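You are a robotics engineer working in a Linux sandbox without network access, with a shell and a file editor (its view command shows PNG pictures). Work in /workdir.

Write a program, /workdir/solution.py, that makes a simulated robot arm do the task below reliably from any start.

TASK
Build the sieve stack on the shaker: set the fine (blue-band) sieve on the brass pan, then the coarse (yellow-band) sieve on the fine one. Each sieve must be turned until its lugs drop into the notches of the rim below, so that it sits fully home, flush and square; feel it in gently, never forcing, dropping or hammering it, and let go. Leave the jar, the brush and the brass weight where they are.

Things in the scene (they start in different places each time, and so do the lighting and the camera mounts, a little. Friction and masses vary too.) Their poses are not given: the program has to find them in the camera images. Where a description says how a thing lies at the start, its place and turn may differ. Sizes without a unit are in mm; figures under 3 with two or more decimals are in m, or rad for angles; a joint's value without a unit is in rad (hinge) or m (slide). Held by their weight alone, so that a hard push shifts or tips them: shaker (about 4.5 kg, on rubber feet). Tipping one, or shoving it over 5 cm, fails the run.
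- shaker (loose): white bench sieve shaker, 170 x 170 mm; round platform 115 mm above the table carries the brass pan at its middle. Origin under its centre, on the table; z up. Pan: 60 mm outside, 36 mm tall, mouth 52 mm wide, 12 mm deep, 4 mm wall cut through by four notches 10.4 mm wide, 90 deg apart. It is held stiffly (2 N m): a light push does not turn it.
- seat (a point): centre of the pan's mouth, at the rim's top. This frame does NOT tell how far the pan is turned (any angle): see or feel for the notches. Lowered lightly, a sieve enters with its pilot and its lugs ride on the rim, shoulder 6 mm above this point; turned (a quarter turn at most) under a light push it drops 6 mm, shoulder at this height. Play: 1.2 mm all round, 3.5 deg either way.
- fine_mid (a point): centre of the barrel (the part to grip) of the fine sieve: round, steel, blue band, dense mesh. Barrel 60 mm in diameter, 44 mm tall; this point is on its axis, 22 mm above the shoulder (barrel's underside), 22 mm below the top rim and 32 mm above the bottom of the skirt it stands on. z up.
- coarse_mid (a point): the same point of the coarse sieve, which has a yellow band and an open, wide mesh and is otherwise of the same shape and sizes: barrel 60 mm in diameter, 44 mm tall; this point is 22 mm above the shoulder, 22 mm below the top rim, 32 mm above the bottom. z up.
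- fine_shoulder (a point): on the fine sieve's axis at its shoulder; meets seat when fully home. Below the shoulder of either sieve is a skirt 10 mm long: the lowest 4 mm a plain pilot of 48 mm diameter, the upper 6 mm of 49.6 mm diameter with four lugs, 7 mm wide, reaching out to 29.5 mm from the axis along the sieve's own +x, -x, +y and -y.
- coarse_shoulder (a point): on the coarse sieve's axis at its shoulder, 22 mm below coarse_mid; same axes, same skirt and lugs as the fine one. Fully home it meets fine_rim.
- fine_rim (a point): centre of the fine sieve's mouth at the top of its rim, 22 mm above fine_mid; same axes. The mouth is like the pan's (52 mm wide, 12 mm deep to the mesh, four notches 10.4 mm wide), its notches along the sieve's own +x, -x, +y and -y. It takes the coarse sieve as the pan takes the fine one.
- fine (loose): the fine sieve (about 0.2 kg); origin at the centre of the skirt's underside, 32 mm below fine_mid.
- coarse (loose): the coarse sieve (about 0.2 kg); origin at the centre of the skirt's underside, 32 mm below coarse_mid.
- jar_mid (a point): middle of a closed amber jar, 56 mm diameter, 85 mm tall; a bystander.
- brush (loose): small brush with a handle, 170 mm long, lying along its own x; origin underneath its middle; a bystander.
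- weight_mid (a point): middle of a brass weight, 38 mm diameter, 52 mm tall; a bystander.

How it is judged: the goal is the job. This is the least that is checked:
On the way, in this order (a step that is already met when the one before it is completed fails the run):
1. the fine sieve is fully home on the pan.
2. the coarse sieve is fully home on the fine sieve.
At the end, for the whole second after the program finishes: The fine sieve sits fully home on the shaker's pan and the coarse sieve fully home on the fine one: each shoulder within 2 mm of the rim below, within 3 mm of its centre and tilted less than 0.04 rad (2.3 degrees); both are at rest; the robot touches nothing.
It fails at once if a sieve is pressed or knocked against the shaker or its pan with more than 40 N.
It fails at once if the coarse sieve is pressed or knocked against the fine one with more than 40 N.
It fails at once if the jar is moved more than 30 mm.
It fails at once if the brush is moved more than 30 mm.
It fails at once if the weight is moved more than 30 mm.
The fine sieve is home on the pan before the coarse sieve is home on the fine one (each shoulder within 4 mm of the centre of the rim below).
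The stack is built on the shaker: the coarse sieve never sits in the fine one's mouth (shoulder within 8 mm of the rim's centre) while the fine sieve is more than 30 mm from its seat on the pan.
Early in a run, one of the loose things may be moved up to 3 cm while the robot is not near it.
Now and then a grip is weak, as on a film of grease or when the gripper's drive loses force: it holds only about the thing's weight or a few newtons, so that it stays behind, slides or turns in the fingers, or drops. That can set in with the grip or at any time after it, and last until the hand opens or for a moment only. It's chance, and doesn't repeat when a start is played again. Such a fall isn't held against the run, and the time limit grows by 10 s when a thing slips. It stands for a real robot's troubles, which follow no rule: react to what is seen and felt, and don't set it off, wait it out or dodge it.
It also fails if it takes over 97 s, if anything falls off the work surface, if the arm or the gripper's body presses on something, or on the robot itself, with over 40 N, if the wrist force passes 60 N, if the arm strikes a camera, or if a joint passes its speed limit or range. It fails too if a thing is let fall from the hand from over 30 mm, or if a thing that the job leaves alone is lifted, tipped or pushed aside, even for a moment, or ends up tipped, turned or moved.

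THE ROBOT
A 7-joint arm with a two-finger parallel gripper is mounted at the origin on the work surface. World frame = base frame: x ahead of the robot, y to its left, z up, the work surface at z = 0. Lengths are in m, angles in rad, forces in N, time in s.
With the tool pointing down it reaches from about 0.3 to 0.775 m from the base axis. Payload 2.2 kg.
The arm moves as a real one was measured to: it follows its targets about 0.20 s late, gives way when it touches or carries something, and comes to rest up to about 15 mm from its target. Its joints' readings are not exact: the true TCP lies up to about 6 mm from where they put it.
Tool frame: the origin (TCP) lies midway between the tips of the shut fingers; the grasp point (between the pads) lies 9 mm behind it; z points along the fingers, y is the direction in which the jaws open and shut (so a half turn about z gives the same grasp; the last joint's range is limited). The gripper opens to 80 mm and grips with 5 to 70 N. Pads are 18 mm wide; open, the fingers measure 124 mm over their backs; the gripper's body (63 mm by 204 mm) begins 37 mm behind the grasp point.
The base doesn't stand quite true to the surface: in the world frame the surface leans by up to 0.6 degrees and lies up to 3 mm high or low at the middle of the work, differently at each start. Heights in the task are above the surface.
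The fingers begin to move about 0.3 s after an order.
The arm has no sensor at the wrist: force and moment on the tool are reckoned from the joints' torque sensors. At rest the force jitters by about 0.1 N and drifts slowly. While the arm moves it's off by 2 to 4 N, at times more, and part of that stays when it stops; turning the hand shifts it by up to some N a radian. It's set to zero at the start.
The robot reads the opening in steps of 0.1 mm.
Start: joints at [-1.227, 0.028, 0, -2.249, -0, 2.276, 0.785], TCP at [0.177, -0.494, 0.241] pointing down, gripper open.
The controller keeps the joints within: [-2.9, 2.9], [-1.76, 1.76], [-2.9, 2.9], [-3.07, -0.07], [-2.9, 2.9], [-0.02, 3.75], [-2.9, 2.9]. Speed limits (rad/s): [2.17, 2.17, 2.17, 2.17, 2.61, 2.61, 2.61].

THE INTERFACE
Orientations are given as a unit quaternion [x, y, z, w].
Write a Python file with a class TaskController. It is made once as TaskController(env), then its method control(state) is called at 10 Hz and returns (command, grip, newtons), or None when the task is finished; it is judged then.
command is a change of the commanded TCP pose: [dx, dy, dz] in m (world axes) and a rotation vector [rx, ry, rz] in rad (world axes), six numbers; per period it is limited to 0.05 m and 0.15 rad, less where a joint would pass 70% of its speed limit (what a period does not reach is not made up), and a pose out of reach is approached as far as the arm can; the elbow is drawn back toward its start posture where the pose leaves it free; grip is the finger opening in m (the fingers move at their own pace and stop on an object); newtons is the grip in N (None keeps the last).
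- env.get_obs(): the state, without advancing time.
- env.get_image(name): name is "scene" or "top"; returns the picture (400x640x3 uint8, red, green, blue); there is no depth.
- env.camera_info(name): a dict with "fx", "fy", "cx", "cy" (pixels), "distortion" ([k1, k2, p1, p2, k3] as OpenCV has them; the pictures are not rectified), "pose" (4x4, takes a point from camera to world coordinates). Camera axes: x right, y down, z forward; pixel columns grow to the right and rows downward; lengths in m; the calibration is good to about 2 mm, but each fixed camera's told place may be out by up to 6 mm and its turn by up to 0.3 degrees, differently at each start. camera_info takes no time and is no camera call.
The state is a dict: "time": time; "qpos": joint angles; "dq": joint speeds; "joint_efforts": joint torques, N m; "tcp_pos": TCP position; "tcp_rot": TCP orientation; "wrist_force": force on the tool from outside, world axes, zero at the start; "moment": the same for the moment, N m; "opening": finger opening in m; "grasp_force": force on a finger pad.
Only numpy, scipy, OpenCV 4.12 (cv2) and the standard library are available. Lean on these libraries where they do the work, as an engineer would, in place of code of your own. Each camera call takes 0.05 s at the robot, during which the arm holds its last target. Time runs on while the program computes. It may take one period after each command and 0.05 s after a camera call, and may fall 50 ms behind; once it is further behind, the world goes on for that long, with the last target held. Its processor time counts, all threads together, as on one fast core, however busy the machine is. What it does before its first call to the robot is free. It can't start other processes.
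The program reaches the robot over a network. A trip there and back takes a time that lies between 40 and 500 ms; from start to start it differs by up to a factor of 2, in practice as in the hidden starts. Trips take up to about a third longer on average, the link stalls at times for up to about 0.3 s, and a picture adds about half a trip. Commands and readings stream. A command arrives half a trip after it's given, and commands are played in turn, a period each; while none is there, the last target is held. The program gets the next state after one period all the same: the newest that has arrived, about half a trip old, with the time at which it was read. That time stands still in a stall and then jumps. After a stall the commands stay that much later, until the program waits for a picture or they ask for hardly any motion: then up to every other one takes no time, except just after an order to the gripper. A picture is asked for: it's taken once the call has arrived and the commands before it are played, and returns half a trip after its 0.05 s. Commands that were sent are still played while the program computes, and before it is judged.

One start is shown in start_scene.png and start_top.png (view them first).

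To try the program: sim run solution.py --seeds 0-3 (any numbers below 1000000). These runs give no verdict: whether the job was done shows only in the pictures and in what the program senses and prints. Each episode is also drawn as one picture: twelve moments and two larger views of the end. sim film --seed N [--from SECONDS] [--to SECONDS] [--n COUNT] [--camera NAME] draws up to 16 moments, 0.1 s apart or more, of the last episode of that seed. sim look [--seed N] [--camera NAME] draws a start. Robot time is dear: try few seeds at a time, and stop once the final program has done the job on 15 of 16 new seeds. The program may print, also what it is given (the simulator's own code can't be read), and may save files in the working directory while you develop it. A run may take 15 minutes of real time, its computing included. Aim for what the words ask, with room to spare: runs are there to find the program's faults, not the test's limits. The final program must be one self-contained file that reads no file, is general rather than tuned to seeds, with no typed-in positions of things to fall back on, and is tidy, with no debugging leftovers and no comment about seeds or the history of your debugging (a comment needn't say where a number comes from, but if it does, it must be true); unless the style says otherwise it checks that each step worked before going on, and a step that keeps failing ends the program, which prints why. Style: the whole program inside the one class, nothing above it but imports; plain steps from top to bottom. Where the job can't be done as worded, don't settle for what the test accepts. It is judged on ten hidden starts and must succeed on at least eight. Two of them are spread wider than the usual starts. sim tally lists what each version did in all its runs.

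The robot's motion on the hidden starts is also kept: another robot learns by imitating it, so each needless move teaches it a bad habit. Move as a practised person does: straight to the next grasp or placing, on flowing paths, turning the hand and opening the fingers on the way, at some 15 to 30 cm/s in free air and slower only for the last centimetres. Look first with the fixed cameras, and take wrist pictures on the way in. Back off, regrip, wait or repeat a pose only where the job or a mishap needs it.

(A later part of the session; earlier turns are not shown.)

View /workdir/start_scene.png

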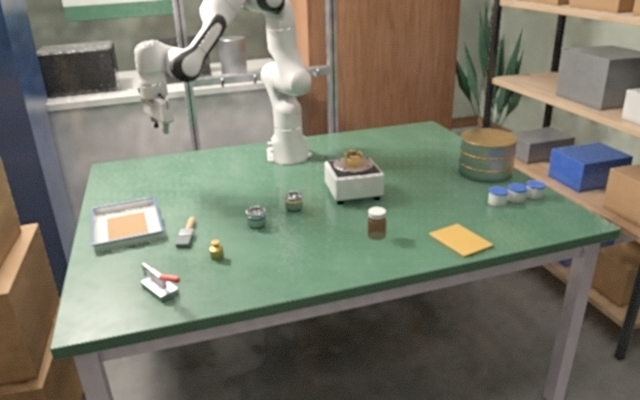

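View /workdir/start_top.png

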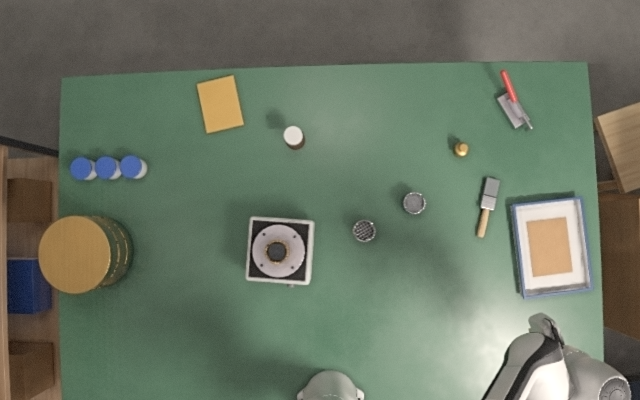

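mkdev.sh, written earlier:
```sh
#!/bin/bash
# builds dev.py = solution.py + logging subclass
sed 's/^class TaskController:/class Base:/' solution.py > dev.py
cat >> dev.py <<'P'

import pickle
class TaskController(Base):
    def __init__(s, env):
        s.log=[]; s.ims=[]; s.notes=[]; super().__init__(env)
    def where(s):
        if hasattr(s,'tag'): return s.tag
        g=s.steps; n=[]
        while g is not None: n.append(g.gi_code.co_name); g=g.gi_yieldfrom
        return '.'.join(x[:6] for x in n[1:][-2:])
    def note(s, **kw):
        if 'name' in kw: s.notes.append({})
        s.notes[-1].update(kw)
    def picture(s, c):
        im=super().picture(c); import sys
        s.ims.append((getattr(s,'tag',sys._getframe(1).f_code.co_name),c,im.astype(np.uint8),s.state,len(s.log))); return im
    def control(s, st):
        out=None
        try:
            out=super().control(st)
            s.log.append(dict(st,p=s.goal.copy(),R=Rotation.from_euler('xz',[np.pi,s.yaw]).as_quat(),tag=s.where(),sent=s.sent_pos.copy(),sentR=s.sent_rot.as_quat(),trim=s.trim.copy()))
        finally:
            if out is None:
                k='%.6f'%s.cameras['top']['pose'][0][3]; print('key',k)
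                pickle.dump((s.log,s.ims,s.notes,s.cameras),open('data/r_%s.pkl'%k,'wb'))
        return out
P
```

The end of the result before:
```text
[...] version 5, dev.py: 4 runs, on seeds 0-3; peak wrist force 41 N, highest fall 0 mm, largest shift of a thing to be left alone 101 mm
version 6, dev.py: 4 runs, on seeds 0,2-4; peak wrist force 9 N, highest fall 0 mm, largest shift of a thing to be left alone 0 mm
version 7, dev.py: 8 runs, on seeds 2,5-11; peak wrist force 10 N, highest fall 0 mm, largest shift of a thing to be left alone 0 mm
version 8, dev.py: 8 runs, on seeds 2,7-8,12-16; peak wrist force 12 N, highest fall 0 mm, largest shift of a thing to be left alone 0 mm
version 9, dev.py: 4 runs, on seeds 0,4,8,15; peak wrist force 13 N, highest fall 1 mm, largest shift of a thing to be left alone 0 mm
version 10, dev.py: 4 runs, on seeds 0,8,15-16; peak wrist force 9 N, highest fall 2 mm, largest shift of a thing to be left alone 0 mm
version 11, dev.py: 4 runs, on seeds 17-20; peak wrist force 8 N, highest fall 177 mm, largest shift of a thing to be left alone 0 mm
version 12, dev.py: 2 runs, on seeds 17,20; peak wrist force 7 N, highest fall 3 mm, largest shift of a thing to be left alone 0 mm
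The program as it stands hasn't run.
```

View /workdir/pics/z0.png

```bash
cd /workdir && cat pc.py; cat mkdev.sh; cat rep.py; ls data | tr '\n' ' '
```

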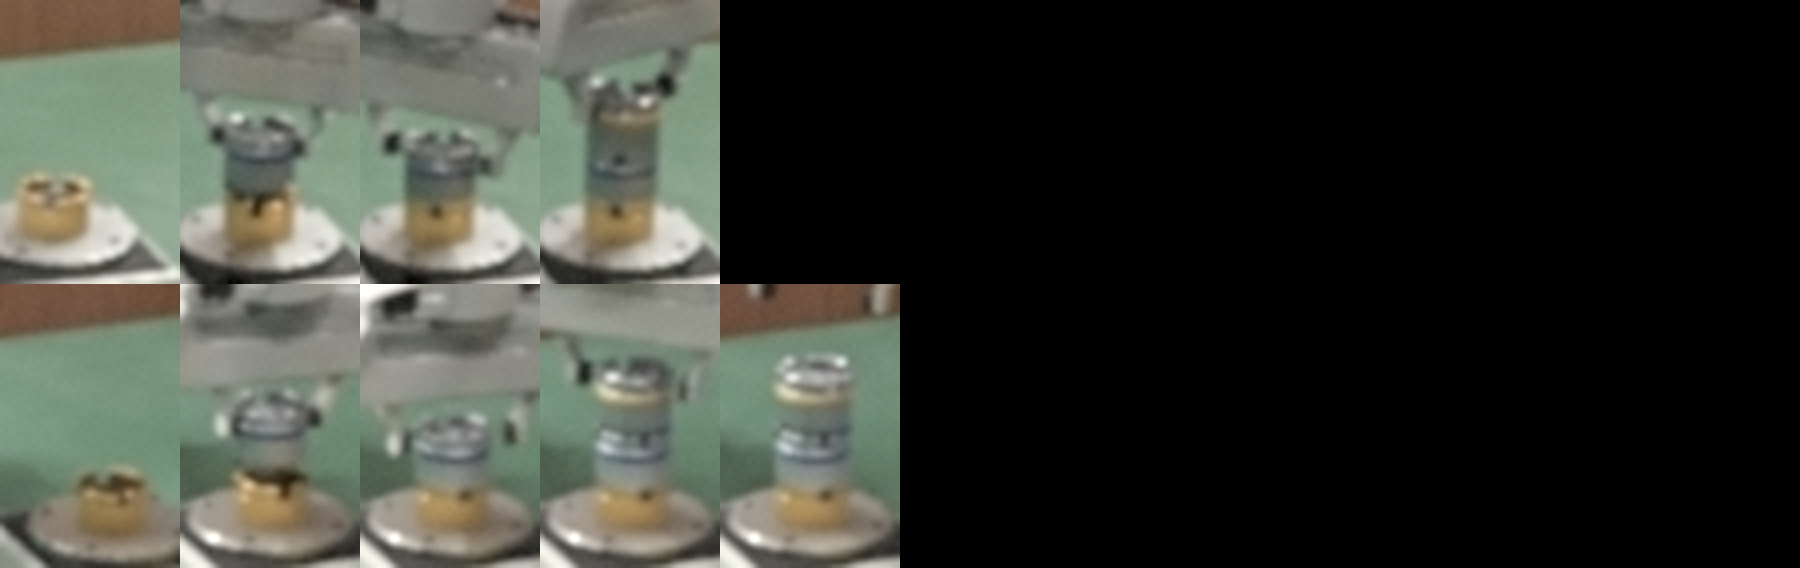

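```text
# contact-phase plots: per visit near the stack: xy (mm), z, Fz, Mz, yaw
import pickle,sys,numpy as np,cv2
from solution import TaskController as T
from scipy.spatial.transform import Rotation as Ro
def hy(l):
    x=Ro.from_quat(l['tcp_rot']).apply([1,0,0]);return np.arctan2(x[1],x[0])
def panel(v,name,tags,W=620,H=200):
    im=np.full((H,W,3),255,np.uint8);lo,hi=v.min(),v.max()+1e-6;X=45+np.arange(len(v))*(W-50)/len(v)
    for t in np.linspace(lo,hi,5):
        y=int(H-10-(t-lo)/(hi-lo)*(H-20));cv2.line(im,(45,y),(W,y),(230,)*3);cv2.putText(im,'%.1f'%t,(2,y+4),0,.4,(0,0,0))
    for i in range(1,len(v)):
        if tags[i]!=tags[i-1]: cv2.line(im,(int(X[i]),0),(int(X[i]),H),(190,)*3)
    for k in range(v.shape[1]): cv2.polylines(im,[np.c_[X,H-10-(v[:,k]-lo)/(hi-lo)*(H-20)].astype(np.int32)],False,[(0,0,255),(0,150,0),(170,170,255),(150,220,150)][k],1,cv2.LINE_AA)
    cv2.putText(im,name,(60,14),0,.45,(0,0,0));cv2.line(im,(0,H-1),(W,H-1),(0,0,0));return im
R=[];I=[]
for f in sys.argv[1:]:
    log,ims,notes,cams=pickle.load(open(f,'rb'));g=lambda k:np.array([l[k] for l in log])
    t=T.__new__(T);t.cameras=cams;t.shift={"top":0,"scene":0};pan=[n['pan'] for n in notes if 'pan' in n][-1]
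    P=g('tcp_pos');near=np.flatnonzero(np.linalg.norm((P-pan)[:,:2],axis=1)<.022)
    for s in np.split(near,np.flatnonzero(np.diff(near)>1)+1):
        s=s[g('opening')[s]<.07][3:]
        if len(s)<5: continue
        tags=g('tag')[s];e=P[s[-1]];yaw=np.degrees([hy(log[i]) for i in s]);M=g('moment')[s,2]
        R.append(np.hstack([panel(np.c_[P[s,:2]-e[:2],g('p')[s,:2]-e[:2]]*1e3,f+' x,y %d-%d'%(s[0],s[-1]),tags),panel(np.c_[np.minimum((P[s,2]-e[2])*1e3,16),g('wrist_force')[s,2]],'z, Fz',tags),panel(np.c_[(M-M[0])*10,(yaw-yaw[0])/10],'10Mz, yaw/10',tags)]))
    row=[cv2.resize(cv2.getRectSubPix(im,(45,71),tuple(t.project('scene',pan+[0,0,.04]).round())),None,fx=4,fy=4,interpolation=cv2.INTER_CUBIC) for tag,c,im,st,i in ims if c=='scene'][1:11]
    I.append(np.hstack(row+[row[0]*0]*(10-len(row))))
cv2.imwrite('pics/plot.png',np.vstack(R));cv2.imwrite('pics/z0.png',np.vstack(I)[...,::-1])
#!/bin/bash
# builds dev.py = solution.py + logging subclass
sed 's/^class TaskController:/class Base:/' solution.py > dev.py
cat >> dev.py <<'P'

import pickle
class TaskController(Base):
    def __init__(s, env):
        s.log=[]; s.ims=[]; s.notes=[]; super().__init__(env)
    def where(s):
        if hasattr(s,'tag'): return s.tag
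        g=s.steps; n=[]
        while g is not None: n.append(g.gi_code.co_name); g=g.gi_yieldfrom
        n=[x for x in n if x not in('press','slide','wait','move')];return n[-1]
    def note(s, **kw):
        if 'name' in kw: s.notes.append({})
        s.notes[-1].update(kw)
    def picture(s, c):
        im=super().picture(c); import sys
        s.ims.append((getattr(s,'tag',sys._getframe(1).f_code.co_name),c,im.astype(np.uint8),s.state,len(s.log))); return im
    def pick(s,name):
        yield from super().pick(name)
        s.note(name=name,sieve=s.places[name],pan=s.pan,shift=s.shift['scene'],off=s.off_centre,grasp=s.state,cap0=s.arm_to_view['table'])
    def lower(s,c,z):
        s.note(hover=s.state,cap1=s.arm_to_view.get('stack'),aim=np.r_[c,s.home],aligned=s.aligned)
        yield from super().lower(c,z); s.note(touch=s.state)
    def find_mouth(s,*a):
        n=len(s.log);z=s.tcp[2];r=yield from super().find_mouth(*a); s.note(spiral=(len(s.log)-n)*(1 if s.tcp[2]<z-.002 else -1)); return r
    def turn(s,c,*a,**k):
        s.note(centre=c,sweeps=s.notes[-1].get('sweeps',0)+1); return (yield from super().turn(c,*a,**k))
    def sink(s,h):
        yield from super().sink(h); s.note(end=s.state)
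    def band_lift(s,*a):
        r=super().band_lift(*a); s.note(lift=r); return r
    def control(s, st):
        out=None
        try:
            out=super().control(st)
            s.log.append(dict(st,p=s.goal.copy(),R=Rotation.from_euler('xz',[np.pi,s.yaw]).as_quat(),tag=s.where(),sent=s.sent_pos.copy(),sentR=s.sent_rot.as_quat(),trim=s.trim.copy()))
        finally:
            if out is None:
                k='%.6f'%s.cameras['top']['pose'][0][3]; print('key',k)
                pickle.dump((s.log,s.ims,s.notes,s.cameras),open('data/r_%s.pkl'%k,'wb'))
        return out
P
import pickle,sys,numpy as np,itertools
from solution import TaskController as T
from scipy.spatial.transform import Rotation as Ro
def hy(l):
    x=Ro.from_quat(l['tcp_rot']).apply([1,0,0]);return np.arctan2(x[1],x[0])
np.set_printoptions(precision=1,suppress=True,linewidth=200)
for f in sys.argv[1:]:
    log,ims,notes,cams=pickle.load(open(f,'rb'))
    for n in notes:
        if 'end' not in n: print(f,n['name'],'--');continue
        L=[l for l in log if n['grasp']['time']+.2<l['time']<n['end']['time']]
        A=[l for l in log if l['time']<n['grasp']['time'] and l['tcp_pos'][2]>n['sieve'][2]+.003][-1]
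        print(f[5:-4],n['name'][0],'entry',(A['tcp_pos']-A['p'])[:2]*1e3,'off %.1f op %.1f gf %.0f'%(n['off']*1e3,min(l['opening'] for l in L)*1e3,min(l['grasp_force'] for l in L)),'touch',(n['touch']['tcp_pos']-n['aim'])*1e3,'end',(n['end']['tcp_pos']-n['aim'])*1e3,'yaw %.1f'%np.degrees(hy(n['end'])-n['aligned']),'sp',n.get('spiral'),'sw',n.get('sweeps',0),'lift %.1f'%(n.get('lift',-1)*1e3),'t %.1f'%(n['end']['time']-n['touch']['time']))
a_0.pkl a_1.pkl a_2.pkl a_3.pkl b_0.pkl b_1.pkl b_2.pkl b_3.pkl c_0.pkl c_1.pkl c_2.pkl c_3.pkl c_4.pkl d_10.pkl d_11.pkl d_2.pkl d_5.pkl d_6.pkl d_7.pkl d_8.pkl d_9.pkl e_12.pkl e_13.pkl e_14.pkl e_15.pkl e_16.pkl e_2.pkl e_7.pkl e_8.pkl exp0.pkl exp1.pkl f_0.pkl f_15.pkl f_4.pkl f_8.pkl g_0.pkl g_15.pkl g_16.pkl g_8.pkl h_17.pkl h_18.pkl h_19.pkl h_20.pkl i_17.pkl i_20.pkl s_0.450428.pkl s_0.461501.pkl s_0.468051.pkl s_0.468692.pkl s_0.469691.pkl s_0.470020.pkl s_0.471322.pkl s_0.477226.pkl s_0.478435.pkl s_0.495860.pkl s_0.505017.pkl s_0.505634.pkl
```

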